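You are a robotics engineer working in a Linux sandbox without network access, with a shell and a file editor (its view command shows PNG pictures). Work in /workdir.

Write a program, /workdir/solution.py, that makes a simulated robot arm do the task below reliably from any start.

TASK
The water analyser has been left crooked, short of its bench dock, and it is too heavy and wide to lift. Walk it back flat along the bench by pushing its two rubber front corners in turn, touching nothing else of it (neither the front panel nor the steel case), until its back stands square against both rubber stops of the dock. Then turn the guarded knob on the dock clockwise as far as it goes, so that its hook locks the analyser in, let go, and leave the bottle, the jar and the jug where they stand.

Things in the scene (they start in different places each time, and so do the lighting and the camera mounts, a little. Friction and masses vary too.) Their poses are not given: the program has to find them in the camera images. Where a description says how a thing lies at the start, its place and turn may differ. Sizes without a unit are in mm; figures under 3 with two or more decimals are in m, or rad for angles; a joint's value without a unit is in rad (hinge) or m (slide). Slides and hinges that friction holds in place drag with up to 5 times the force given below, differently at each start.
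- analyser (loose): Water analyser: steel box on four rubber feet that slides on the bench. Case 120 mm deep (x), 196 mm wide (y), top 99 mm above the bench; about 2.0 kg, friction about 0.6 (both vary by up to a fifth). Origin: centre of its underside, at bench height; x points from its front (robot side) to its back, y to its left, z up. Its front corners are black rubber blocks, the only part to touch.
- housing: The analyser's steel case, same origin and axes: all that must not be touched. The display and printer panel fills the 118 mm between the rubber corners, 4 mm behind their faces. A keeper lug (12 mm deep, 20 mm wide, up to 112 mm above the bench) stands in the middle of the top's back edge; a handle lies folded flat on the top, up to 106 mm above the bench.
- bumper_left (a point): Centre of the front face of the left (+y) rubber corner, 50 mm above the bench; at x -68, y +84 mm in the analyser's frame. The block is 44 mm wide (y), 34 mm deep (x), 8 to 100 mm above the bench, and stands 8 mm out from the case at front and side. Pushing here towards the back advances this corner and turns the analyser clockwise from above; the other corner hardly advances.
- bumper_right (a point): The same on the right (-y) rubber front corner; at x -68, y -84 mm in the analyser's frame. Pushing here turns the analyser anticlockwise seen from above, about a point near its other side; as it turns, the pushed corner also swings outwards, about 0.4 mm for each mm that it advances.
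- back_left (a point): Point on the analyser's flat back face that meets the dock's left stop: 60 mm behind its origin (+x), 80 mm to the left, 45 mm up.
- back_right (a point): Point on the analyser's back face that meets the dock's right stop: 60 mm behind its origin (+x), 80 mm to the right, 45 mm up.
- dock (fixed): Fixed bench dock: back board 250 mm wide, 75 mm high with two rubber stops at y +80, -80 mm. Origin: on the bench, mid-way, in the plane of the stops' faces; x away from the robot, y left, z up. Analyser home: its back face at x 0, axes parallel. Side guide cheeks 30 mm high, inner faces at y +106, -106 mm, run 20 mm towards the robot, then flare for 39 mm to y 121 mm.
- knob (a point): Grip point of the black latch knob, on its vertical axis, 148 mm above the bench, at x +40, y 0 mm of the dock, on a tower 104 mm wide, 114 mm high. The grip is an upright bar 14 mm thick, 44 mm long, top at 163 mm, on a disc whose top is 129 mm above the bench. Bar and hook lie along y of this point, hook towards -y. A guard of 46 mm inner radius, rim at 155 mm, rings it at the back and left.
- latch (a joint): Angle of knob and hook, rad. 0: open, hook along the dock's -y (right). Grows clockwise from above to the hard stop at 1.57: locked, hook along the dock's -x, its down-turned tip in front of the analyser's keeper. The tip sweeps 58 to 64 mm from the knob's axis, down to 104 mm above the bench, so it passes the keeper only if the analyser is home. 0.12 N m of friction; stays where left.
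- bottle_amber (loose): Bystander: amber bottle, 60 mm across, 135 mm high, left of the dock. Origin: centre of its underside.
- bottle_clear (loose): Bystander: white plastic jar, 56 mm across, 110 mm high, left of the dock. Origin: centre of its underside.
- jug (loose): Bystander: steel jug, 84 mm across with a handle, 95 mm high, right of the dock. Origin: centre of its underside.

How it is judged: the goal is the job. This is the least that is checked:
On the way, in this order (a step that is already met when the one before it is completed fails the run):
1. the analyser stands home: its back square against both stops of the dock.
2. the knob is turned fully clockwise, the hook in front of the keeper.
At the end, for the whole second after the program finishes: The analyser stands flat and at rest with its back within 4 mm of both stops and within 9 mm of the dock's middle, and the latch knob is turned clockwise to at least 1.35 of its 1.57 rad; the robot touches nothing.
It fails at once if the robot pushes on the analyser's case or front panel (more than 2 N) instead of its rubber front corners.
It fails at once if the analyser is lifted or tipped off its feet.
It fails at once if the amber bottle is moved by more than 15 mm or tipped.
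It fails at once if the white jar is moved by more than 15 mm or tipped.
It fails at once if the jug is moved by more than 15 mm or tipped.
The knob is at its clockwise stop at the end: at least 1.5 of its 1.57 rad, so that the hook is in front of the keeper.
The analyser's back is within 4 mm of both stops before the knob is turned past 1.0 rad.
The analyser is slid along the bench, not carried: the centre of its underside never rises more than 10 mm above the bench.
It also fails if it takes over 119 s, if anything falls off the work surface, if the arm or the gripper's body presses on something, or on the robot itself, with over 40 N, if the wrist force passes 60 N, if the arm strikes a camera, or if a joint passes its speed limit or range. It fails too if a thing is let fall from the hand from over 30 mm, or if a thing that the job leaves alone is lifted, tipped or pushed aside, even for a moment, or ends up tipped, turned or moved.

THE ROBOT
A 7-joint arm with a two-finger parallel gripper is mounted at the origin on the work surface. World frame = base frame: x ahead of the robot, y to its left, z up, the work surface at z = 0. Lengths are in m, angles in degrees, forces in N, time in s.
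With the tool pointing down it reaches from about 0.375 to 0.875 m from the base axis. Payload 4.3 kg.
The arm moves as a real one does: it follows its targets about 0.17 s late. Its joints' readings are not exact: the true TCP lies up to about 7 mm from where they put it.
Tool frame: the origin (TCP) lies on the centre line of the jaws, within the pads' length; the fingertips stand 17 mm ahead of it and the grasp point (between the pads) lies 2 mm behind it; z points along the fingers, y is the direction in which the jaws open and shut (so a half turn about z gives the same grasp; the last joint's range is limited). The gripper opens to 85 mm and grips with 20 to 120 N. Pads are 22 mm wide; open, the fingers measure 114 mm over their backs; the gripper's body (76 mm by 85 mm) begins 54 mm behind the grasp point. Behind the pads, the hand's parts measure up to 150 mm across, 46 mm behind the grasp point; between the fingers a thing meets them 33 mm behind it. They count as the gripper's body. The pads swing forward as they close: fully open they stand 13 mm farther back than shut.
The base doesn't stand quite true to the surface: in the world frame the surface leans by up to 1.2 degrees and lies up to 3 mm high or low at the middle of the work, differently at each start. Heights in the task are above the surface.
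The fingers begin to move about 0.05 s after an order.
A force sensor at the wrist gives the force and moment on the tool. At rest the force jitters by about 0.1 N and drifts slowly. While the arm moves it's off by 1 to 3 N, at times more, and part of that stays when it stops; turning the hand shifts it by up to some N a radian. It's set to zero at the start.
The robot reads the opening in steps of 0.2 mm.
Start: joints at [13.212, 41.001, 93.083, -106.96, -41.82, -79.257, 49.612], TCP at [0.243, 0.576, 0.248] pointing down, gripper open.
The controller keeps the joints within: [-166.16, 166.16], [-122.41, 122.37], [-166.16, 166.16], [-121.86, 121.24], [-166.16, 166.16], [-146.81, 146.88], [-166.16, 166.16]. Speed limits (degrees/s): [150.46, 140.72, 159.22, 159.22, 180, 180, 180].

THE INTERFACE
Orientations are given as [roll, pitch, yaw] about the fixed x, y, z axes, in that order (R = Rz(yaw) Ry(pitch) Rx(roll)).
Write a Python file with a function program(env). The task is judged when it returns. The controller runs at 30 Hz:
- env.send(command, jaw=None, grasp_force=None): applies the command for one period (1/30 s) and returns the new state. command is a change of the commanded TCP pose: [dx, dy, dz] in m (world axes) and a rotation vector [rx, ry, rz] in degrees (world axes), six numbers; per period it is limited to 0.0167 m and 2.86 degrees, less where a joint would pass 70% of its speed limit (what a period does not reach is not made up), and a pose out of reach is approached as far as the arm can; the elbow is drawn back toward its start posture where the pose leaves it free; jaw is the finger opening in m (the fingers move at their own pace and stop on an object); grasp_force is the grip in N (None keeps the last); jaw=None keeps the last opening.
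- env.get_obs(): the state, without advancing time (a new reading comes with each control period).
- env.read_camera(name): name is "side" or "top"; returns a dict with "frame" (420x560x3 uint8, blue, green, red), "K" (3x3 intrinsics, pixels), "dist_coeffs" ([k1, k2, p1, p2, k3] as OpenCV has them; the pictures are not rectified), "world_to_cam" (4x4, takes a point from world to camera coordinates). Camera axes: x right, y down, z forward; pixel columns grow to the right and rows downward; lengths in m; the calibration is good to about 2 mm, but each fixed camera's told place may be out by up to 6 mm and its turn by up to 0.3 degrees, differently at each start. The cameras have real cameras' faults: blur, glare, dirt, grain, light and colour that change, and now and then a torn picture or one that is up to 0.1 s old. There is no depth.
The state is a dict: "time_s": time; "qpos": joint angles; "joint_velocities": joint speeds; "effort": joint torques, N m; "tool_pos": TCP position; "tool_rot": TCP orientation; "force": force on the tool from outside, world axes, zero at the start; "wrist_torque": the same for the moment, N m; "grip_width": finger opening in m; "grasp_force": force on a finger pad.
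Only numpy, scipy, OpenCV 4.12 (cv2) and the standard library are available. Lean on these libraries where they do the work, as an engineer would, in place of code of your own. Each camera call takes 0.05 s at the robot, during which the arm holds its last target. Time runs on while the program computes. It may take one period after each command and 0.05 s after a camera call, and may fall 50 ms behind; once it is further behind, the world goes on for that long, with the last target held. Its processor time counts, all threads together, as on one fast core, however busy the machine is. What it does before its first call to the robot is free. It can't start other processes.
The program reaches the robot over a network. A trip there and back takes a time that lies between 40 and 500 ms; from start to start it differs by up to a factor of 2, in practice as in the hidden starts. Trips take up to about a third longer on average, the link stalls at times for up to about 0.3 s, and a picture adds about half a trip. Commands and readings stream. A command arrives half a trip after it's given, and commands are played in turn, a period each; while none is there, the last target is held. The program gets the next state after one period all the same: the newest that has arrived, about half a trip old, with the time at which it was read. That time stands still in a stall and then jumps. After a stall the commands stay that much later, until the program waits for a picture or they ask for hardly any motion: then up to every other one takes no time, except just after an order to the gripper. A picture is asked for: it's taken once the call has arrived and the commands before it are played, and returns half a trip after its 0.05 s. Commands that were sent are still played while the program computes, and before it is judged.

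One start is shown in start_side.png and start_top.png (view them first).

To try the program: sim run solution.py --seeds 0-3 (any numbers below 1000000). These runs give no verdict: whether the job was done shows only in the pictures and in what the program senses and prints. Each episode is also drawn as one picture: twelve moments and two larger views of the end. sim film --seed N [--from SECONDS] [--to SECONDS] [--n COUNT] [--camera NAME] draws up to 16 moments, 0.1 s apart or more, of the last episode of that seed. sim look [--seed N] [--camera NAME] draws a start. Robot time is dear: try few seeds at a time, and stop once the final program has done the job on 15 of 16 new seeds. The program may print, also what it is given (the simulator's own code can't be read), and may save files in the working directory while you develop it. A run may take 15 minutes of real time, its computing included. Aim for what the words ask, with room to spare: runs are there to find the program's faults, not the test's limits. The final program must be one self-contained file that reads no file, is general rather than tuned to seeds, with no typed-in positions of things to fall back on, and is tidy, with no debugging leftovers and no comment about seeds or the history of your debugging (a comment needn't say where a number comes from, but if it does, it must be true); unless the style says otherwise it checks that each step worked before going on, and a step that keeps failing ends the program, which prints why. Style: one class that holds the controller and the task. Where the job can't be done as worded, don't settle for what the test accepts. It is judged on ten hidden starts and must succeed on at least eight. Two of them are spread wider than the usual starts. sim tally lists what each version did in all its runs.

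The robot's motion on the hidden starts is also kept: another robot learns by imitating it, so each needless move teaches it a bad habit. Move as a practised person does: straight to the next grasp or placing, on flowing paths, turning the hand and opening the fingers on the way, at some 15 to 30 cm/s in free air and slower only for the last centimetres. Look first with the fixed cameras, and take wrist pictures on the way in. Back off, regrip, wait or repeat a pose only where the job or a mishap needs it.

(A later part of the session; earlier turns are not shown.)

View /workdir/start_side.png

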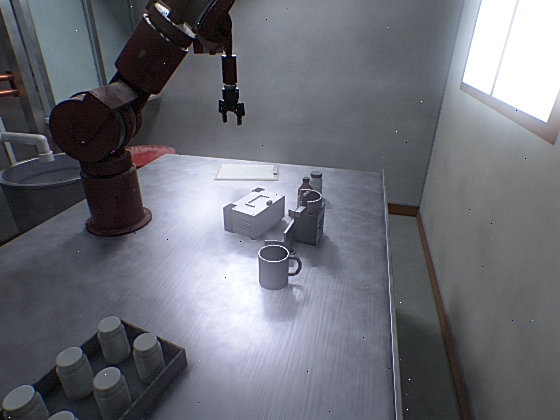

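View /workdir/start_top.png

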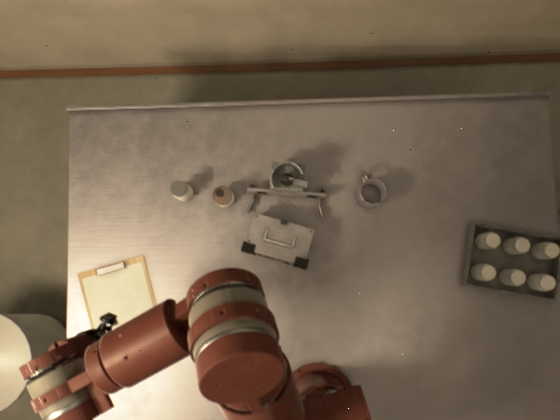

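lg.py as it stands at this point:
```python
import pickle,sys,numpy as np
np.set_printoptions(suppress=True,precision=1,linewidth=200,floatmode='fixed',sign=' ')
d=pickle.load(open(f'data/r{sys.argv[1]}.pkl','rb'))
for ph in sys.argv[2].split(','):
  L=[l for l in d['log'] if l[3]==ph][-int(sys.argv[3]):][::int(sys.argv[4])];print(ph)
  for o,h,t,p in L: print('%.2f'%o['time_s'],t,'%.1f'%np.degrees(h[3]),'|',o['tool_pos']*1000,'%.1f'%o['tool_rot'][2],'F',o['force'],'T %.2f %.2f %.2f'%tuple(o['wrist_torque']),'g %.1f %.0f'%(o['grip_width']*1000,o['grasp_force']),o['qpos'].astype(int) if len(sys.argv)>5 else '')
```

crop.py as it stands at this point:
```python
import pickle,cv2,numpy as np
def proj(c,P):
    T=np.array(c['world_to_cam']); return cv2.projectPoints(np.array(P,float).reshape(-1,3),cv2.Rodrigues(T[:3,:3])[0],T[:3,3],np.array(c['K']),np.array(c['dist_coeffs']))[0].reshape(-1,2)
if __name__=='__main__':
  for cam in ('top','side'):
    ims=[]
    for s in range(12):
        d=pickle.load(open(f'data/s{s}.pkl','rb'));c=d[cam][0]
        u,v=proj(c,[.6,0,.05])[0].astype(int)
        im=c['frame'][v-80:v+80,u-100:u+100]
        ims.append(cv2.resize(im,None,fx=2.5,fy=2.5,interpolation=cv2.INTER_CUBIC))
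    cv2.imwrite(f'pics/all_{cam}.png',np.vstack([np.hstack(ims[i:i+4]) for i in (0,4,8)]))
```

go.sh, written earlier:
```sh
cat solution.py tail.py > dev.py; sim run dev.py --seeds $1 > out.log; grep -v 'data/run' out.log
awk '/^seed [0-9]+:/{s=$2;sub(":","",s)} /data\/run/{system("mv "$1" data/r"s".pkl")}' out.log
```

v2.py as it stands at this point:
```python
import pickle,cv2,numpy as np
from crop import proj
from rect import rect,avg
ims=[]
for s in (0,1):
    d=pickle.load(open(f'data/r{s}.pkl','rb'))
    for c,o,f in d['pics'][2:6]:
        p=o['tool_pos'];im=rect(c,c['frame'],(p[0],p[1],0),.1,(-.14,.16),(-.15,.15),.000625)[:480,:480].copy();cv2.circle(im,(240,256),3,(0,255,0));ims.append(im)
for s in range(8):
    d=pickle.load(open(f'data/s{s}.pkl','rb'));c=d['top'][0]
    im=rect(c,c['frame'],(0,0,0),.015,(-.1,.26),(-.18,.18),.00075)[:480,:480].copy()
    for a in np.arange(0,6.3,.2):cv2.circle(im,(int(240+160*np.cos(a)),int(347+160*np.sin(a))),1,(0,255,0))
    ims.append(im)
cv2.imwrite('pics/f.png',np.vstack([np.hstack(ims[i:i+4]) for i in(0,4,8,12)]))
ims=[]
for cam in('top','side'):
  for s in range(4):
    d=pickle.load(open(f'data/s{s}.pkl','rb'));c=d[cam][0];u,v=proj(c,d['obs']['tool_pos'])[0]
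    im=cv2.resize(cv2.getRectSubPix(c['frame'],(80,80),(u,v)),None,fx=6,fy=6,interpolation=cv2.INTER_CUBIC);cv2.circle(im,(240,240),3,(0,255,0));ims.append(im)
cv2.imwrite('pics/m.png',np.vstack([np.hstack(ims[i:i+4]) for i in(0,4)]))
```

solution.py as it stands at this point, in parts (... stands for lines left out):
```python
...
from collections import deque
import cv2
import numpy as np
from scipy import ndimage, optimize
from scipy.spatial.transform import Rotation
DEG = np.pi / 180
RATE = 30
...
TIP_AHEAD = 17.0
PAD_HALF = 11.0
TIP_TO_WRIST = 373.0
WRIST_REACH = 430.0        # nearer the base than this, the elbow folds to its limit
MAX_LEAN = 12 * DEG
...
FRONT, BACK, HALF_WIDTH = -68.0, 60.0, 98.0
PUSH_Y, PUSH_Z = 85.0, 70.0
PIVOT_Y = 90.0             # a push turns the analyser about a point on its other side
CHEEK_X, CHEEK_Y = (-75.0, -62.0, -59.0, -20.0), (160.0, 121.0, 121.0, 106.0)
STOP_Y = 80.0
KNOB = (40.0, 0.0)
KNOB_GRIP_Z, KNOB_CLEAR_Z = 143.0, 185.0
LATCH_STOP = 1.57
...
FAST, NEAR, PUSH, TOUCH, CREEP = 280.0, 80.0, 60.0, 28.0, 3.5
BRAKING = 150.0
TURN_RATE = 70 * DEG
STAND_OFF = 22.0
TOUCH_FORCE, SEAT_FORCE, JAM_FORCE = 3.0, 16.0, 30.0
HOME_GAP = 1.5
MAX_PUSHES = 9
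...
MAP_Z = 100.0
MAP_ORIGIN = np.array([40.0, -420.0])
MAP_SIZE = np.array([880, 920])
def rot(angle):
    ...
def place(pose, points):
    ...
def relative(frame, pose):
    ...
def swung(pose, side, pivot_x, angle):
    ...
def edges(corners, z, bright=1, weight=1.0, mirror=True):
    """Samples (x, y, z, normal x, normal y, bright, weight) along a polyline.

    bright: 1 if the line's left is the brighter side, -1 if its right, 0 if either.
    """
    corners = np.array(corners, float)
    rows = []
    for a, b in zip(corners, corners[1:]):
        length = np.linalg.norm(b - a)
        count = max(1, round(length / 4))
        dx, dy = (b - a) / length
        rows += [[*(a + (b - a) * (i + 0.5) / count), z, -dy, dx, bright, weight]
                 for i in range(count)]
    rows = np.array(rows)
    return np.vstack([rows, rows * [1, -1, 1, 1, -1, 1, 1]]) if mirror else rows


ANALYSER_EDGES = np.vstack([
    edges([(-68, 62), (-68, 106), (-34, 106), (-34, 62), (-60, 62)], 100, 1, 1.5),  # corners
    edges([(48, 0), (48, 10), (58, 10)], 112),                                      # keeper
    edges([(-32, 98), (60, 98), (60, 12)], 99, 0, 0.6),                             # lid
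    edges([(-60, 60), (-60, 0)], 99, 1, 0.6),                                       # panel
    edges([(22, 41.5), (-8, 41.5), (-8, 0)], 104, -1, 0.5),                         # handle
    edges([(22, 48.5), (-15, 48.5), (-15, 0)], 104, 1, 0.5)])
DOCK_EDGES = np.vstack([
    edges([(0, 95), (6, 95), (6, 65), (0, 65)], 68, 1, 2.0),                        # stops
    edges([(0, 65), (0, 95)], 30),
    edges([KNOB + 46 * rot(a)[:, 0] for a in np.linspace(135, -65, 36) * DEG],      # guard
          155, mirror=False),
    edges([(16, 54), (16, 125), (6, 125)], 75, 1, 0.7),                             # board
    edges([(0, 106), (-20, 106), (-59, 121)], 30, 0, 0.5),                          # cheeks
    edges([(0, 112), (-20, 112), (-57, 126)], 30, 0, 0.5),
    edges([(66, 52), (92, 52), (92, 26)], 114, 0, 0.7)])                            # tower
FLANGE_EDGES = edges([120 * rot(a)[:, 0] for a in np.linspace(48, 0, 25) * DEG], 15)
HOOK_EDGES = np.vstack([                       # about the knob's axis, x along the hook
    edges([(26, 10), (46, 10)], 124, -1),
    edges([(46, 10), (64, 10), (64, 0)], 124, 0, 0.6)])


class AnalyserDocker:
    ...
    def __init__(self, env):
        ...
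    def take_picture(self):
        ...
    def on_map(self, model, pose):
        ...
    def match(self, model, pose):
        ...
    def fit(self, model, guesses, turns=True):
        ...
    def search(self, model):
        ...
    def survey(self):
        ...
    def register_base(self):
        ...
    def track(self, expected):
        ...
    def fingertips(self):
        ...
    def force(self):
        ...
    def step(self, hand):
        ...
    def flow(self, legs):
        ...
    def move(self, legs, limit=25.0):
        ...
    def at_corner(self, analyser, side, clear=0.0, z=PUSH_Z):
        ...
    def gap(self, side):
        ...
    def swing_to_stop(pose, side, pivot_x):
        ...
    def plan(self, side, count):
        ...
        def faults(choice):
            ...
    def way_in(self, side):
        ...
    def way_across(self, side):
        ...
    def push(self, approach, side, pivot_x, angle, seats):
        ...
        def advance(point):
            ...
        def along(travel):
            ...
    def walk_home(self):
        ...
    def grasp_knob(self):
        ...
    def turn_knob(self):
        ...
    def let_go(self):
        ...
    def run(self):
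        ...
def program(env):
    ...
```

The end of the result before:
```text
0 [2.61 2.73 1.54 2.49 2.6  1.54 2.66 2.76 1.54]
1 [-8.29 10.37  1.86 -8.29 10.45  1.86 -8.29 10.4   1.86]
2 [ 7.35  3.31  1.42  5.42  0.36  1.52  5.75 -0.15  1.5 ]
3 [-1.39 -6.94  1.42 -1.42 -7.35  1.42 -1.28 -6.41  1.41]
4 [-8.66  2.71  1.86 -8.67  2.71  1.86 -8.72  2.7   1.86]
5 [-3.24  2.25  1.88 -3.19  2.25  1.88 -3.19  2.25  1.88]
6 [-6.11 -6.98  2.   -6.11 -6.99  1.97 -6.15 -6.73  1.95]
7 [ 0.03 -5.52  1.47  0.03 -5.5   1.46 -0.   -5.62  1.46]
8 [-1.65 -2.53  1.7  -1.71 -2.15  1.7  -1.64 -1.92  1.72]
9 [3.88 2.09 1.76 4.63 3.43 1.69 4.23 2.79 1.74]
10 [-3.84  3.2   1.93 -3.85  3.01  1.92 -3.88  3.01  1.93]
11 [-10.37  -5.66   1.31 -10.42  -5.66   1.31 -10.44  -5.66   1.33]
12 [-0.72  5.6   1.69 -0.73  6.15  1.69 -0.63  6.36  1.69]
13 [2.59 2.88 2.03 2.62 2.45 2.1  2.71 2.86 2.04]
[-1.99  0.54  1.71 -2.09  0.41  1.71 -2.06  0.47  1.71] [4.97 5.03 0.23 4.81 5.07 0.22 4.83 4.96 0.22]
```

```bash
cd /workdir; sed -i 's/edges(\[120 \* rot/edges([118.5 * rot/' solution.py; sh go.sh 0-3;python3 lg.py 2 push0,push2 90 3; python3 lg.py 2 grasp 30 2;python3 lg.py 2 turn,rel 400 3
```

```text
seed 0: ran (26.13 s, 0.71 s of it while the program computed)
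  peaks (forces smoothed over 0.04 s; joint_speed as a share of its limit): {'wrist_N': 41.76, 'joint_speed': 0.67}
  printed:
    t 0.8583 dock [622.  -48.1  -8.9] rel [-120.5    9.3    8.6] latch 0.00 base [0. 0.] m0.00
    t6.6 side+1 px  -6 ang 22.8 seat0 firm0 rel [-84.5   9.6 -11.8] err [-0.5  4.3  2.4] m1.65 gaps 9.4 42.1 shift [-4.3  0.7] Fmax [-20.9   2.1  22.5] late -4.4 over 0.1
    t11.1 side-1 px  31 ang 13.9 seat1 firm1 rel [-63.    2.5   2.1] err [0.6 2.2 0. ] m1.41 gaps 5.9 0.1 shift [-3.6  0.6] Fmax [-20.4  15.7  15.9] late 0.7 over 2.5
    t15.2 side+1 px -23 ang  2.0 seat1 firm1 rel [-60.4   1.9  -0.1] err [-0.5  0.2 -0.1] m1.57 gaps 0.3 0.5 shift [-3.6  0.6] Fmax [-20.1   9.2  20.6] late -0.0 over 3.8
    t18.6 grasp None 0.014150999999999999 [-24.1   5.8  23.3]
    t23.0 turned None yaw-dock -0.8 Tz 1.00 [ -1.3  -1.7 -38.4] axis err [ 3.9 -5.2]
seed 1: ran (29.45 s, 0.76 s of it while the program computed)
  peaks (forces smoothed over 0.04 s; joint_speed as a share of its limit): {'wrist_N': 44.62, 'joint_speed': 0.51}
  printed:
    t 0.95 dock [665.9  49.    7.2] rel [-134.9   -3.2   -2.6] latch 0.16 base [  6.4 -11.4] m1.88
    t7.1 side-1 px  -6 ang 13.9 seat0 firm0 rel [-111.7   -0.4   10.5] err [ 1.5 -0.7 -0.9] m1.48 gaps 67.2 38.1 shift [  3.1 -11.8] Fmax [-22.4  -3.3  21.9] late -3.3 over 0.1
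    t10.9 side+1 px  11 ang 20.7 seat0 firm0 rel [-82.2   5.8 -10.9] err [-3.1  1.7 -0.7] m1.38 gaps 8.1 38.4 shift [  4.1 -11.7] Fmax [-9.5 -5.8  6.7] late 1.0 over 0.1
    t15.3 side-1 px  18 ang 12.6 seat1 firm1 rel [-62.   -1.6   2.4] err [ 0.8 -2.   0.7] m1.44 gaps 5.3 -1.3 shift [  5.4 -11.6] Fmax [-28.7   9.3  22. ] late 1.4 over 2.5
    t19.3 side+1 px   8 ang  1.8 seat1 firm1 rel [-60.   -2.1   0.6] err [-0.9 -0.8  0. ] m1.42 gaps 0.8 -0.8 shift [  5.3 -11.6] Fmax [-26.6   4.3  26.6] late -0.1 over 3.7
    t22.6 grasp None 0.013673999999999999 [-4.2  2.7 21.7]
    t26.3 turned None yaw-dock -0.2 Tz 0.85 [  1.4  -1.7 -29.5] axis err [ 2.4 -2.4]
seed 2: ran (24.42 s, 0.76 s of it while the program computed)
  peaks (forces smoothed over 0.04 s; joint_speed as a share of its limit): {'wrist_N': 56.27, 'joint_speed': 0.55}
  printed:
    t 1.2833 dock [655.6   7.   -7.5] rel [-126.5    4.1  -14.2] latch 0.05 base [0. 0.] m0.00
    t8.0 side-1 px  15 ang 27.5 seat0 firm0 rel [-78.6  -4.7  10.7] err [ 4.7 -2.5 -2.5] m1.60 gaps 34.6 4.8 shift [-7.6  1. ] Fmax [-32.6  14.2  38. ] late -7.7 over 0.1
    t12.4 side+1 px  14 ang 11.4 seat1 firm1 rel [-62.4  -0.9   0.4] err [-1.2 -0.6  1.1] m1.40 gaps 2.9 1.8 shift [-6.2  0.8] Fmax [-38.2 -12.2  20.9] late 1.5 over 1.6
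    t15.8 grasp None 0.01749 [-20.9   6.7  20.7]
    t21.0 turned None yaw-dock -0.2 Tz 1.02 [  1.5  -1.6 -40.6] axis err [ 3.4 -5.5]
seed 3: ran (26.09 s, 0.83 s of it while the program computed)
  peaks (forces smoothed over 0.04 s; joint_speed as a share of its limit): {'wrist_N': 52.27, 'joint_speed': 0.57}
  printed:
    t 0.9917 dock [642.7   7.8   1.4] rel [-142.    -1.1  -11.3] latch 0.00 base [0. 0.] m0.00
    t7.3 side-1 px  -6 ang 20.6 seat0 firm0 rel [-107.5   -1.9    7.2] err [ 2.  -2.6 -2.1] m1.36 gaps 58.0 37.9 shift [-4.  -0.1] Fmax [-21.5   3.9  20.6] late -4.0 over 0.1
    t11.0 side+1 px  19 ang 17.6 seat0 firm0 rel [-81.1   3.  -11.6] err [-1.3 -0.6 -1.2] m1.62 gaps 6.3 38.4 shift [1.9 0. ] Fmax [-17.2  -3.5  15.8] late 5.9 over 0.1
    t14.7 side-1 px   3 ang 12.5 seat1 firm1 rel [-61.    3.8   0.5] err [ 0.7  3.3 -0.5] m1.61 gaps 1.7 0.3 shift [-1.2 -0. ] Fmax [-30.5  13.   22. ] late -3.1 over 0.1
    t18.1 grasp None 0.016536 [-21.4   1.9  18.6]
    t22.9 turned None yaw-dock -0.6 Tz 0.59 [ -2.   -1.6 -18.7] axis err [-4.   2.7]
seed 0 drawn, picture: /workdir/pics/film_23_0.png
seed 1 drawn, picture: /workdir/pics/film_23_1.png
seed 2 drawn, picture: /workdir/pics/film_23_2.png
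seed 3 drawn, picture: /workdir/pics/film_23_3.png
4 run
push0
4.32 [ 408.1    6.5  124.4] -21.7 | [ 439.9  122.0  174.7] -4.3 F [ 0.2 -0.2  0.3] T 0.01 -0.02 -0.00 g 0.0 0 
4.42 [405.3  -2.3 107.4] -21.7 | [ 435.1   92.6  169.2] -9.1 F [-1.1 -0.3 -0.4] T 0.01 -0.01 -0.01 g 0.0 0 
4.50 [404.5  -9.9  93.8] -21.7 | [ 430.6   72.6  165.2] -12.5 F [-1.6  0.7  1.4] T -0.01 -0.01 -0.01 g 0.0 0 
4.55 [408.2 -14.8  87.8] -21.7 | [ 427.2   59.6  162.4] -14.7 F [-0.4 -0.1 -0.3] T -0.01 0.00 -0.00 g 0.0 0 
4.71 [413.6 -17.6  87.0] -21.6 | [ 417.3   24.9  149.9] -20.1 F [-0.5 -1.6  1.3] T -0.05 0.02 0.00 g 0.0 0 
4.81 [417.2 -19.4  87.0] -21.4 | [ 413.1   11.4  136.4] -21.4 F [ 0.1 -0.0 -0.0] T -0.03 0.00 -0.01 g 0.0 0 
4.92 [420.1 -20.0  87.0] -21.7 | [ 408.9    0.8  116.5] -21.8 F [-1.2 -0.7 -0.4] T 0.01 0.00 -0.00 g 0.0 0 
5.03 [422.7 -21.0  87.0] -21.7 | [406.2  -6.8 100.8] -22.0 F [-0.7 -0.9 -1.1] T -0.03 0.01 -0.01 g 0.0 0 
5.12 [425.3 -22.1  87.0] -21.7 | [404.3 -12.1  90.6] -21.8 F [-0.6 -0.8 -1.0] T 0.00 0.01 -0.00 g 0.0 0 
5.21 [427.5 -24.2  87.0] -21.0 | [405.0 -16.4  87.6] -21.7 F [-1.6 -0.9 -0.8] T -0.02 0.04 -0.01 g 0.0 0 
5.30 [429.9 -27.0  87.0] -19.9 | [412.5 -18.9  88.3] -21.7 F [-0.8 -0.2 -0.6] T -0.00 -0.01 -0.02 g 0.0 0 
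5.38 [433.4 -30.9  87.0] -18.3 | [419.6 -19.7  89.6] -21.7 F [-6.1 -2.7 -3.2] T -0.39 1.25 -0.06 g 0.0 3 
5.52 [437.9 -35.7  87.0] -16.4 | [423.1 -20.5  89.6] -21.8 F [-15.1   2.3   6.5] T 0.49 2.60 -0.01 g 0.0 7 
5.62 [442.6 -40.3  87.0] -14.4 | [423.2 -20.7  89.1] -21.8 F [-32.6  14.2  38.0] T 2.54 5.47 0.07 g 0.0 18 
5.72 [447.4 -44.8  87.3] -12.5 | [424.9 -21.8  88.9] -21.4 F [-27.9   7.2  27.0] T 1.34 4.80 0.02 g 0.0 14 
5.83 [452.4 -49.1  87.5] -10.5 | [427.4 -24.4  89.0] -20.4 F [-16.4   6.9  12.1] T 1.31 2.81 0.05 g 0.0 9 
5.92 [457.5 -53.3  87.5] -8.5 | [430.2 -27.4  88.9] -19.1 F [-13.3   4.0   5.2] T 0.85 2.25 0.03 g 0.0 7 
6.01 [462.8 -57.3  87.5] -6.6 | [435.2 -31.5  88.8] -17.5 F [-10.4   2.3   0.3] T 0.46 1.85 0.01 g 0.0 5 
6.12 [468.2 -61.1  87.5] -4.6 | [441.8 -36.8  88.6] -15.5 F [-8.8 -0.1 -2.5] T 0.08 1.60 -0.01 g 0.0 4 
6.21 [473.7 -64.8  87.4] -2.6 | [447.4 -41.1  88.6] -13.7 F [-8.7 -0.6 -3.5] T -0.04 1.61 -0.03 g 0.0 4 
6.28 [479.3 -68.2  87.4] -0.7 | [451.6 -44.1  88.8] -12.4 F [-7.2 -1.6 -4.3] T -0.05 1.45 -0.02 g 0.0 3 
6.38 [484.5 -71.3  87.3] 1.1 | [457.3 -48.8  89.1] -10.3 F [-6.7 -0.1 -5.2] T 0.03 1.34 -0.03 g 0.0 3 
6.52 [488.3 -73.3  87.2] 2.4 | [463.9 -54.3  89.2] -7.6 F [-6.6 -1.0 -4.9] T -0.04 1.38 -0.03 g 0.0 3 
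6.62 [490.5 -74.5  87.2] 3.1 | [469.6 -58.7  89.2] -5.5 F [-6.8 -1.5 -4.7] T -0.12 1.41 -0.05 g 0.0 3 
6.72 [491.0 -74.7  87.1] 3.3 | [475.1 -62.5  89.2] -3.5 F [-6.1 -0.4 -5.0] T -0.17 1.43 -0.04 g 0.0 3 
6.81 [489.8 -74.8  87.1] 3.3 | [479.7 -65.5  89.1] -2.0 F [-5.2 -1.1 -4.3] T -0.18 1.38 -0.04 g 0.0 3 
6.92 [485.2 -75.1  87.1] 3.3 | [484.8 -68.9  89.1] -0.2 F [-6.0 -1.2 -4.6] T -0.14 1.37 -0.03 g 0.0 3 
7.00 [477.8 -75.5  87.1] 3.3 | [488.4 -71.2  89.2] 1.1 F [-5.4 -1.5 -5.1] T -0.16 1.36 -0.03 g 0.0 3 
7.11 [471.8 -75.8  87.1] 3.3 | [492.2 -73.6  89.2] 2.4 F [-5.3 -1.1 -5.1] T -0.16 1.32 -0.03 g 0.0 3 
7.22 [469.3 -76.0  87.1] 3.3 | [493.8 -74.7  89.1] 3.0 F [-9.5  1.7 -4.9] T 0.33 2.03 0.11 g 0.0 4 
push2
grasp
14.80 [ 689.1    2.6  160.6] 79.7 | [ 689.4    4.0  195.3] 78.7 F [ 0.0 -0.2 -0.0] T 0.00 -0.03 -0.01 g 35.9 0 
14.87 [ 689.1    2.6  160.1] 79.7 | [ 690.6    2.7  193.0] 79.2 F [ 0.6 -0.2  0.3] T -0.01 -0.03 -0.00 g 35.9 0 
15.01 [ 689.1    2.6  160.0] 79.7 | [ 688.0    1.6  184.7] 79.6 F [-0.6 -0.4  0.5] T -0.00 0.01 -0.00 g 35.9 0 
15.07 [ 689.1    2.6  160.0] 79.7 | [ 687.6    2.3  180.4] 79.7 F [-0.4  0.2  0.4] T 0.01 0.01 0.01 g 35.9 0 
15.13 [ 689.1    2.6  160.0] 79.7 | [ 688.0    3.0  175.5] 79.8 F [-0.0  0.2  0.3] T 0.02 -0.00 -0.00 g 35.9 0 
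15.18 [ 689.1    2.6  160.0] 79.7 | [ 688.2    3.1  172.6] 79.7 F [-0.4  0.3 -0.0] T 0.01 -0.01 -0.01 g 35.9 0 
15.24 [ 689.1    2.6  160.0] 79.7 | [ 688.4    2.8  168.2] 79.7 F [-0.1  0.1 -0.1] T 0.01 -0.01 0.00 g 35.9 0 
15.32 [ 689.1    2.6  160.0] 79.7 | [ 688.5    2.3  164.1] 79.7 F [-0.3  0.1  0.4] T 0.00 -0.01 0.00 g 35.9 0 
15.40 [ 689.1    2.6  160.0] 79.7 | [ 688.6    2.3  161.1] 79.7 F [ 0.2 -0.3  0.3] T 0.00 -0.00 -0.01 g 35.9 0 
15.47 [ 689.1    2.6  160.0] 79.7 | [ 689.4    3.0  160.1] 79.7 F [-0.5 -0.2  0.6] T -0.01 -0.00 -0.00 g 34.5 0 
15.53 [ 689.1    2.6  160.0] 79.7 | [ 690.4    3.7  160.2] 79.7 F [-0.2  0.0 -0.2] T 0.01 -0.01 0.01 g 31.3 0 
15.57 [ 689.1    2.6  160.0] 79.7 | [ 690.8    4.0  160.5] 79.7 F [-0.0  0.4  0.3] T 0.02 -0.02 -0.00 g 29.7 0 
15.63 [ 689.1    2.6  160.0] 79.7 | [ 690.6    3.7  161.0] 79.7 F [-0.2  0.1  0.1] T 0.01 -0.00 0.00 g 26.4 0 
15.67 [ 689.1    2.7  160.0] 79.7 | [ 690.3    3.5  161.1] 79.7 F [ 0.2  0.2  0.1] T 0.00 0.01 -0.00 g 24.6 0 
15.80 [ 689.1    2.7  160.0] 79.7 | [ 689.0    3.3  161.0] 79.6 F [-21.1   7.5  21.6] T 1.29 4.18 -0.19 g 18.3 11 
turn
15.82 [ 689.0    2.7  160.1] 79.7 | [ 688.6    3.4  160.9] 79.6 F [-21.0   6.6  20.9] T 1.11 4.10 -0.18 g 17.5 11 
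15.97 [ 688.2    3.3  160.4] 79.2 | [ 687.2    3.8  160.8] 79.7 F [-31.5   5.7  25.6] T 0.98 6.23 -0.30 g 13.8 20 
16.07 [ 687.5    3.6  160.6] 78.3 | [ 687.1    3.8  160.8] 79.7 F [-29.4   5.9  29.9] T 1.00 5.78 -0.30 g 13.8 20 
16.18 [ 687.0    3.8  160.8] 77.4 | [ 687.1    3.9  160.8] 79.7 F [-30.0   6.8  28.2] T 1.16 5.89 -0.30 g 13.8 20 
16.20 [ 686.6    3.9  160.9] 76.5 | [ 687.1    3.8  160.8] 79.7 F [-30.1   6.5  28.5] T 1.11 5.91 -0.29 g 13.8 20 
16.38 [ 686.4    4.0  161.1] 75.6 | [ 687.0    3.9  161.0] 79.6 F [-29.3   5.0  24.8] T 0.93 5.88 -0.58 g 12.6 57 
16.47 [ 686.3    4.0  161.2] 74.7 | [ 686.9    4.0  161.0] 79.3 F [-25.0   3.2  25.9] T 0.67 5.10 -0.42 g 12.6 56 
16.52 [ 686.2    4.0  161.3] 73.8 | [ 686.8    4.0  161.0] 79.0 F [-21.0   2.1  19.3] T 0.50 4.35 -0.23 g 12.6 55 
16.66 [ 686.1    4.1  161.4] 72.5 | [ 686.6    4.0  161.1] 78.0 F [-9.7  0.5  4.2] T 0.17 2.21 0.48 g 12.6 54 
16.76 [ 686.1    4.1  161.4] 70.4 | [ 686.6    4.1  161.2] 77.2 F [-3.9 -1.2 -4.9] T -0.03 1.01 0.51 g 12.6 54 
16.79 [ 686.1    4.1  161.3] 67.7 | [ 686.6    4.0  161.2] 76.9 F [-1.9 -1.3 -6.9] T -0.08 0.68 0.53 g 12.6 54 
16.95 [ 686.2    4.1  161.3] 64.3 | [ 686.6    4.0  161.3] 75.4 F [  4.8  -2.2 -16.9] T -0.26 -0.58 0.58 g 12.6 54 
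17.04 [ 686.4    4.0  161.2] 60.6 | [ 686.7    4.0  161.3] 74.6 F [  7.6  -2.9 -21.3] T -0.43 -1.14 0.61 g 12.6 54 
17.13 [ 686.6    3.9  161.1] 57.6 | [ 686.7    4.0  161.3] 73.7 F [  9.3  -3.2 -22.9] T -0.51 -1.47 0.62 g 12.6 54 
17.27 [ 687.0    3.8  161.0] 54.8 | [ 686.8    4.0  161.3] 72.4 F [ 11.5  -3.3 -23.1] T -0.55 -1.81 0.62 g 12.6 54 
17.38 [ 687.4    3.7  160.9] 52.4 | [ 687.0    3.9  161.3] 70.4 F [ 13.6  -3.3 -25.8] T -0.63 -2.27 0.65 g 12.6 54 
17.44 [ 687.9    3.5  160.8] 50.5 | [ 687.2    3.9  161.3] 68.8 F [ 15.1  -4.7 -26.7] T -0.78 -2.53 0.66 g 12.6 54 
17.57 [ 688.4    3.3  160.7] 48.9 | [ 687.4    3.8  161.3] 64.9 F [ 26.2  -7.1 -29.5] T -1.28 -4.63 0.72 g 12.6 54 
17.68 [ 689.0    3.0  160.6] 47.9 | [ 687.6    3.6  161.4] 61.4 F [ 35.0  -8.5 -35.6] T -1.50 -6.38 0.79 g 12.4 54 
17.77 [ 689.5    2.8  160.5] 47.0 | [ 687.8    3.4  161.4] 58.6 F [ 39.7  -8.3 -40.8] T -1.44 -7.30 0.82 g 12.4 54 
17.84 [ 690.0    2.5  160.4] 46.1 | [ 688.0    3.3  161.3] 56.5 F [ 41.4  -7.1 -30.0] T -1.22 -7.51 0.83 g 12.4 55 
17.97 [ 690.4    2.3  160.4] 45.2 | [ 688.4    3.1  161.1] 53.3 F [34.2 -5.6  1.5] T -0.91 -6.13 0.79 g 12.4 60 
18.07 [ 690.7    2.2  160.5] 44.2 | [ 688.7    3.0  161.1] 51.2 F [30.4 -8.9  2.9] T -1.53 -5.40 0.77 g 12.4 60 
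18.18 [ 690.9    2.0  160.6] 42.7 | [ 688.9    2.9  161.1] 49.6 F [ 27.5 -10.0   7.8] T -1.67 -4.76 0.76 g 12.4 60 
18.25 [ 691.0    1.9  160.7] 41.0 | [ 689.0    2.9  161.0] 48.7 F [23.5 -9.5 12.9] T -1.65 -4.06 0.73 g 12.4 61 
18.37 [ 691.2    1.7  160.8] 38.8 | [ 689.3    2.8  160.9] 47.6 F [17.1 -8.3 20.4] T -1.40 -2.91 0.68 g 12.4 62 
18.48 [ 691.3    1.5  161.0] 36.6 | [ 689.5    2.7  160.9] 46.5 F [11.8 -6.9 24.7] T -1.13 -1.86 0.64 g 12.4 63 
18.56 [ 691.4    1.3  161.1] 34.5 | [ 689.6    2.6  160.9] 45.8 F [ 8.4 -6.1 24.6] T -0.96 -1.21 0.62 g 12.4 63 
18.68 [ 691.5    1.1  161.2] 32.0 | [ 689.8    2.5  160.9] 44.5 F [ 5.7 -6.2 22.8] T -0.84 -0.64 0.60 g 12.4 63 
18.75 [ 691.6    0.8  161.3] 29.2 | [ 689.9    2.4  160.9] 43.4 F [ 4.5 -5.0 21.5] T -0.75 -0.45 0.59 g 12.4 62 
18.83 [ 691.8    0.5  161.4] 26.0 | [ 690.0    2.3  160.9] 42.1 F [ 4.8 -4.7 19.4] T -0.68 -0.45 0.59 g 12.4 62 
18.97 [ 691.9    0.2  161.4] 22.4 | [ 690.2    2.0  161.0] 39.5 F [ 6.3 -4.5 16.6] T -0.66 -0.79 0.61 g 12.4 62 
18.97 [692.0  -0.2 161.4] 18.5 | [ 690.2    2.0  161.0] 39.5 F [ 6.3 -4.5 16.6] T -0.66 -0.79 0.61 g 12.4 62 
19.16 [692.2  -0.6 161.5] 14.6 | [ 690.4    1.7  161.0] 35.4 F [10.4 -5.3 11.6] T -0.75 -1.60 0.63 g 12.4 61 
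19.27 [692.3  -1.1 161.5] 10.4 | [ 690.5    1.4  161.0] 32.8 F [14.1 -7.5 11.4] T -1.02 -2.27 0.66 g 12.4 61 
19.36 [692.4  -1.5 161.5] 6.8 | [ 690.6    1.3  161.0] 30.4 F [ 16.2 -13.0   4.6] T -2.15 -2.65 0.68 g 12.4 60 
19.45 [692.4  -1.9 161.4] 3.5 | [ 690.8    1.1  161.1] 28.2 F [ 16.1 -17.1  -7.7] T -3.01 -2.62 0.70 g 12.4 59 
19.57 [692.4  -2.3 161.3] 0.9 | [ 691.0    0.4  161.0] 24.6 F [ 13.9   2.3   3.2] T 0.89 -2.20 0.61 g 12.4 60 
19.66 [692.5  -2.7 161.3] -1.8 | [691.1  -0.1 161.0] 21.4 F [ 17.7  10.0  14.5] T 2.39 -2.85 0.58 g 12.4 62 
19.76 [692.5  -2.9 161.3] -3.4 | [691.4  -0.6 160.9] 17.5 F [ 10.7  10.4  28.0] T 2.51 -1.56 0.54 g 12.4 63 
19.80 [692.5  -3.1 161.4] -4.2 | [691.5  -0.7 160.9] 15.9 F [ 10.2   9.3  27.5] T 2.25 -1.55 0.54 g 12.4 63 
19.93 [692.4  -3.1 161.5] -4.9 | [691.6  -1.4 160.9] 10.6 F [ 11.6  10.4  23.6] T 2.57 -1.74 0.53 g 12.4 63 
20.01 [692.4  -3.2 161.6] -5.7 | [691.7  -1.7 160.9] 7.9 F [ 11.8   9.7  22.0] T 2.58 -1.85 0.53 g 12.4 63 
20.15 [692.4  -3.2 161.6] -6.5 | [691.7  -2.2 160.9] 3.4 F [ 11.3  10.2  23.9] T 2.63 -1.71 0.51 g 12.4 63 
20.27 [692.4  -3.3 161.6] -7.1 | [691.7  -2.4 160.9] 0.1 F [12.2 -1.6 22.9] T 0.24 -1.91 0.58 g 12.4 63 
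20.35 [692.4  -3.3 161.6] -7.6 | [691.7  -2.5 160.9] -1.5 F [13.0 -8.3 22.8] T -0.97 -2.05 0.60 g 12.4 63 
20.43 [692.3  -3.4 161.7] -8.2 | [691.7  -2.7 160.9] -2.8 F [11.9 -5.4 20.4] T -0.45 -1.86 0.59 g 12.4 62 
20.52 [692.3  -3.5 161.7] -8.8 | [691.8  -2.9 161.2] -3.9 F [  6.5  -1.8 -22.1] T 0.26 -0.85 0.57 g 12.4 57 
20.62 [692.3  -3.6 161.5] -9.5 | [691.8  -3.1 161.2] -4.8 F [  2.2  -0.9 -24.9] T 0.34 0.01 0.55 g 12.4 56 
20.76 [692.2  -3.7 161.3] -10.1 | [691.9  -3.2 161.2] -6.0 F [ -1.2  -2.3 -23.9] T 0.07 0.63 0.56 g 12.4 57 
20.87 [692.2  -3.7 161.1] -10.7 | [691.9  -3.2 161.2] -6.7 F [ -0.6  -3.1 -29.2] T 0.05 0.51 0.57 g 12.4 56 
20.97 [692.2  -3.8 161.0] -11.1 | [691.8  -3.3 161.3] -7.3 F [  0.7  -2.2 -36.0] T 0.16 0.29 0.79 g 12.4 55 
rel
21.07 [692.1  -3.8 160.8] -11.3 | [691.8  -3.3 161.4] -7.8 F [  1.1  -1.6 -42.2] T 0.06 0.09 1.09 g 12.4 55 
21.12 [692.1  -3.8 160.8] -11.3 | [691.8  -3.3 161.4] -8.1 F [  0.9  -2.2 -43.4] T -0.04 0.09 1.25 g 12.4 56 
21.20 [692.1  -3.8 160.8] -11.3 | [691.9  -3.3 161.4] -8.6 F [ -0.3  -2.2 -43.9] T -0.10 0.16 1.41 g 12.4 58 
21.38 [692.1  -3.8 160.9] -11.3 | [691.9  -3.4 161.4] -9.7 F [ -1.8  -1.0 -43.9] T 0.01 0.52 1.73 g 12.4 65 
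21.43 [692.1  -3.8 162.1] -11.3 | [691.9  -3.4 161.4] -10.1 F [ -2.5  -1.1 -42.8] T 0.02 0.65 1.83 g 12.4 67 
21.56 [692.1  -3.8 166.7] -11.3 | [691.9  -3.4 161.4] -10.7 F [ -4.6  -0.4 -39.6] T 0.14 1.02 2.03 g 12.4 72 
21.67 [692.1  -3.8 174.2] -11.3 | [692.6  -3.4 161.8] -11.5 F [-0.7  0.2  0.5] T 0.03 -0.00 -0.01 g 19.6 0 
21.75 [692.1  -3.8 182.5] -11.3 | [694.0  -3.3 163.0] -11.4 F [-0.6 -0.4  0.3] T 0.01 -0.01 -0.01 g 32.0 0 
21.83 [692.1  -3.8 195.3] -11.3 | [694.3  -3.3 163.5] -11.4 F [-0.0 -0.6 -0.1] T 0.01 -0.01 -0.00 g 34.0 0 
21.94 [692.1  -3.8 215.4] -11.3 | [693.4  -3.5 162.6] -11.4 F [-0.2 -0.9  0.2] T 0.01 0.01 -0.00 g 34.0 0 
22.03 [692.1  -3.8 231.2] -11.3 | [692.5  -3.8 161.9] -11.4 F [-0.3 -0.6 -0.2] T 0.01 0.00 -0.01 g 34.0 0 
22.16 [692.1  -3.8 235.7] -11.3 | [691.6  -3.8 163.5] -11.3 F [-0.8 -0.4  0.1] T 0.00 -0.01 -0.01 g 34.0 0
```

```bash
cd /workdir; python3 lg.py 2 push1 75 3; python3 lg.py 1 push3 60 3; cat > kn.py <<'E'
import pickle,sys,numpy as np,cv2,solution as S
from scipy.spatial.transform import Rotation as R
from crop import proj
def axis(d):
    L=[l[0] for l in d['log'] if l[3]=='turn'][20:]
    A=np.vstack([np.c_[np.eye(2),S.rot(np.radians(o['tool_rot'][2]))] for o in L]);b=np.hstack([1000*o['tool_pos'][:2]+o['force'][:2]/60 for o in L])
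    x=np.linalg.lstsq(A,b)[0];return x[:2]-S.place(d['dock'],S.KNOB),x[2:]
if __name__=='__main__':
  ims=[]
  for s in map(int,sys.argv[1:]):
    d=pickle.load(open(f'data/r{s}.pkl','rb'));sh,e=axis(d);print(s,'true shift',sh.round(1),'used',d['shift'].round(1),'arm',e.round(1))
    for c,o,f in d['pics']:
        if o['tool_pos'][1]>.5 or o['tool_pos'][2]>.15:continue
        X,Y=np.meshgrid(np.arange(80,-80,-.4),np.arange(80,-100,-.4),indexing='ij')
        P=R.from_euler('xyz',o['tool_rot'],degrees=True).apply(np.c_[X.ravel(),-Y.ravel(),0*X.ravel()-70])/1000+o['tool_pos']-np.r_[sh,0]/1000
        uv=proj(c,P).reshape(*X.shape,2).astype(np.float32);im=cv2.remap(c['frame'],uv[...,0],uv[...,1],cv2.INTER_CUBIC)
        im[::25,::25]=(0,255,0);im[200,::4]=(0,255,255);im[::4,200]=(0,255,255);cv2.putText(im,str(s),(5,25),0,1,(0,255,0));ims.append(im)
  ims+=[0*im]*(-len(ims)%4)
  cv2.imwrite('pics/f.png',np.vstack([np.hstack(ims[i:i+4]) for i in range(0,len(ims),4)]))
E
python3 kn.py 0 1 2 3
```

View /workdir/pics/f.png

```text
push1
9.28 [ 480.3   93.6   86.8] 3.3 | [ 460.7   66.3   86.0] 3.4 F [-0.3 -0.4 -0.1] T 0.04 0.10 0.00 g 0.0 0 
9.38 [ 483.0   93.8   86.7] 3.2 | [ 463.5   84.4   85.9] 3.8 F [-0.4  0.6  0.2] T 0.08 0.06 0.00 g 0.0 0 
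9.47 [ 485.6   95.5   86.7] 2.3 | [ 465.5   92.1   85.5] 3.7 F [-0.0  0.4 -0.2] T 0.05 0.08 -0.01 g 0.0 0 
9.53 [ 489.1   97.7   86.7] 1.0 | [ 467.1   93.3   85.5] 3.5 F [-0.8 -0.4 -0.2] T 0.03 0.12 -0.01 g 0.0 0 
9.62 [ 494.2  100.6   86.6] -0.7 | [ 471.3   93.5   86.1] 3.3 F [-0.5 -0.3 -0.1] T 0.01 0.09 -0.01 g 0.0 0 
9.76 [ 500.3  103.8   86.6] -2.7 | [ 477.2   92.5   87.2] 3.1 F [-0.6 -0.6 -0.2] T -0.01 0.11 -0.02 g 0.0 0 
9.88 [ 506.4  106.7   86.6] -4.6 | [ 481.6   92.5   87.6] 3.0 F [-0.4 -0.5 -0.4] T -0.01 0.11 -0.01 g 0.0 0 
9.93 [ 511.3  108.8   86.6] -6.2 | [ 482.9   92.8   87.5] 2.7 F [-0.8 -0.9 -0.1] T -0.01 0.11 -0.00 g 0.0 0 
10.08 [ 514.6  110.2   86.6] -7.2 | [ 485.1   93.7   86.6] 1.7 F [-16.5  -6.8  16.7] T -1.14 2.38 -0.23 g -0.0 8 
10.18 [ 516.5  110.9   86.8] -7.8 | [ 486.9   94.8   86.4] 0.4 F [-13.4  -2.5   6.3] T -0.25 2.19 -0.04 g 0.0 6 
10.26 [ 517.7  111.4   86.8] -8.1 | [ 490.6   97.2   86.4] -0.8 F [-10.3  -3.8   3.3] T -0.54 1.79 -0.13 g 0.0 5 
10.32 [ 518.1  111.5   86.8] -8.2 | [ 494.2   99.1   86.4] -1.8 F [-9.9 -1.3  0.0] T -0.12 1.85 -0.03 g 0.0 5 
10.48 [ 518.5  111.7   86.8] -8.4 | [ 507.3  105.2   86.7] -4.7 F [-6.4 -0.3 -3.6] T 0.03 1.37 -0.02 g 0.0 3 
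10.58 [ 518.8  111.8   86.8] -8.5 | [ 512.3  107.4   86.4] -6.2 F [-11.5  -2.1   5.8] T -0.31 2.00 -0.14 g 0.0 6 
10.68 [ 519.2  112.0   86.8] -8.6 | [ 514.5  108.7   86.0] -7.4 F [-18.5  -5.2  17.7] T -1.06 2.68 -0.37 g 0.0 9 
10.78 [ 519.6  112.1   86.9] -8.7 | [ 516.3  109.1   86.2] -8.2 F [-10.5   5.7   0.8] T 1.11 1.98 0.24 g 0.0 5 
10.82 [ 520.0  112.2   86.9] -8.8 | [ 517.6  108.8   86.7] -8.4 F [-5.8  3.8 -4.1] T 0.91 1.32 0.20 g 0.0 3 
10.92 [ 520.3  112.4   86.9] -8.9 | [ 518.5  109.1   86.9] -8.6 F [-8.7 -0.6 -5.1] T 0.08 1.93 -0.04 g 0.0 4 
11.07 [ 520.7  112.5   86.9] -9.0 | [ 519.0  110.5   86.1] -8.7 F [-21.8 -11.6   9.7] T -2.10 3.60 -0.70 g 0.0 10 
11.18 [ 520.9  112.6   86.9] -9.1 | [ 519.4  110.6   86.0] -8.8 F [-37.0 -11.7  16.6] T -2.19 6.13 -0.82 g -0.0 17 
11.28 [ 519.7  112.8   86.9] -9.1 | [ 519.5  110.7   86.0] -9.0 F [-36.4 -11.5  16.1] T -2.22 6.02 -0.82 g -0.0 17 
11.36 [ 515.2  113.5   86.9] -9.1 | [ 519.4  110.7   86.0] -9.1 F [-33.9 -12.0  13.8] T -2.20 5.65 -0.81 g -0.0 16 
11.44 [ 507.9  114.7   86.9] -9.1 | [ 519.5  110.8   86.1] -9.2 F [-34.8 -12.6  14.2] T -2.30 5.79 -0.83 g -0.0 16 
11.58 [ 501.9  115.7   86.9] -9.1 | [ 519.5  110.8   86.0] -9.3 F [-36.6 -12.1  18.3] T -2.26 5.95 -0.84 g -0.0 17 
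11.68 [ 499.5  116.0   86.9] -9.1 | [ 519.5  110.8   85.9] -9.4 F [-38.2 -12.2  20.9] T -2.27 6.08 -0.84 g -0.0 18 
push3
16.93 [ 518.5  101.0   86.6] 8.2 | [ 510.2   97.8   87.0] 9.3 F [-0.9 -0.0 -0.2] T -0.03 0.14 0.00 g 0.0 0 
17.02 [ 518.8  101.3   86.6] 8.0 | [ 512.5   97.5   87.0] 9.2 F [-1.2 -0.3  0.1] T -0.04 0.14 -0.01 g 0.0 0 
17.12 [ 519.1  101.5   86.6] 7.9 | [ 515.3   97.6   86.9] 8.7 F [-12.9   3.0   2.5] T 0.50 2.20 0.24 g -0.0 6 
17.23 [ 519.5  101.7   86.6] 7.8 | [ 516.2   97.8   86.4] 8.3 F [-25.8   4.6  25.2] T 1.01 3.52 0.43 g -0.0 12 
17.30 [ 519.8  102.0   86.8] 7.7 | [ 516.6   98.0   86.3] 8.1 F [-16.4   2.1  10.7] T 0.45 2.48 0.23 g 0.0 8 
17.42 [ 520.1  102.2   86.9] 7.6 | [ 517.3   98.4   86.2] 7.9 F [-15.8   0.3  10.1] T 0.11 2.37 0.12 g 0.0 7 
17.53 [ 520.4  102.4   87.0] 7.5 | [ 518.1   98.8   86.4] 7.8 F [-11.5   1.4   3.1] T 0.26 1.96 0.15 g 0.0 5 
17.61 [ 520.8  102.6   87.0] 7.3 | [ 518.7   99.1   86.5] 7.7 F [-10.0   1.8   0.3] T 0.30 1.76 0.15 g 0.0 4 
17.72 [ 521.1  102.9   87.0] 7.2 | [ 519.1   99.3   86.6] 7.6 F [-9.1  1.5 -0.8] T 0.19 1.67 0.12 g 0.0 4 
17.82 [ 521.4  103.1   87.0] 7.1 | [ 519.4   99.5   86.6] 7.5 F [-10.3   1.4  -2.3] T 0.14 1.99 0.12 g 0.0 5 
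17.92 [ 521.7  103.3   87.0] 7.0 | [ 519.4   99.5   86.6] 7.4 F [-10.5   0.5  -1.6] T -0.01 2.03 0.08 g 0.0 5 
18.02 [ 522.1  103.5   87.0] 6.9 | [ 519.5   99.6   86.6] 7.3 F [-12.8  -0.0  -0.5] T -0.08 2.35 0.07 g 0.0 6 
18.10 [ 522.4  103.8   87.0] 6.8 | [ 519.6   99.6   86.6] 7.2 F [-14.2  -0.7   0.8] T -0.16 2.57 0.05 g 0.0 7 
18.23 [ 522.7  104.0   87.0] 6.7 | [ 519.7   99.7   86.5] 7.1 F [-17.2  -1.7   3.6] T -0.28 2.97 0.03 g 0.0 8 
18.32 [ 522.9  104.1   87.0] 6.6 | [ 519.7   99.7   86.4] 7.0 F [-19.2  -2.4   5.6] T -0.38 3.24 0.01 g 0.0 9 
18.43 [ 521.7  104.0   87.0] 6.6 | [ 519.8   99.8   86.4] 6.8 F [-21.5  -3.1   7.9] T -0.54 3.52 -0.03 g 0.0 10 
18.52 [ 517.1  103.5   87.0] 6.6 | [ 519.8   99.9   86.4] 6.7 F [-23.3  -4.1   9.8] T -0.72 3.77 -0.06 g 0.0 11 
18.63 [ 509.8  102.6   87.0] 6.6 | [ 519.9  100.0   86.3] 6.5 F [-25.3  -5.6  12.4] T -0.98 4.06 -0.12 g 0.0 13 
18.73 [ 503.8  101.9   87.0] 6.6 | [ 519.9  100.0   86.3] 6.4 F [-25.4  -6.9  13.2] T -1.17 4.03 -0.17 g 0.0 13 
18.82 [ 501.3  101.6   87.0] 6.6 | [ 519.8  100.2   86.3] 6.4 F [-23.8 -11.5  12.4] T -2.04 3.80 -0.41 g 0.0 12 
0 true shift [-6.4 -4.4] used [-3.6  0.6] arm [6.  0.1]
1 true shift [  5.  -14.1] used [  5.3 -11.6] arm [ 3.1 -0. ]
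2 true shift [-10.2  -4.4] used [-6.2  0.8] arm [6.8 0.1]
3 true shift [-3.5  2.4] used [-1.2 -0. ] arm [-1.9  0.2]
```

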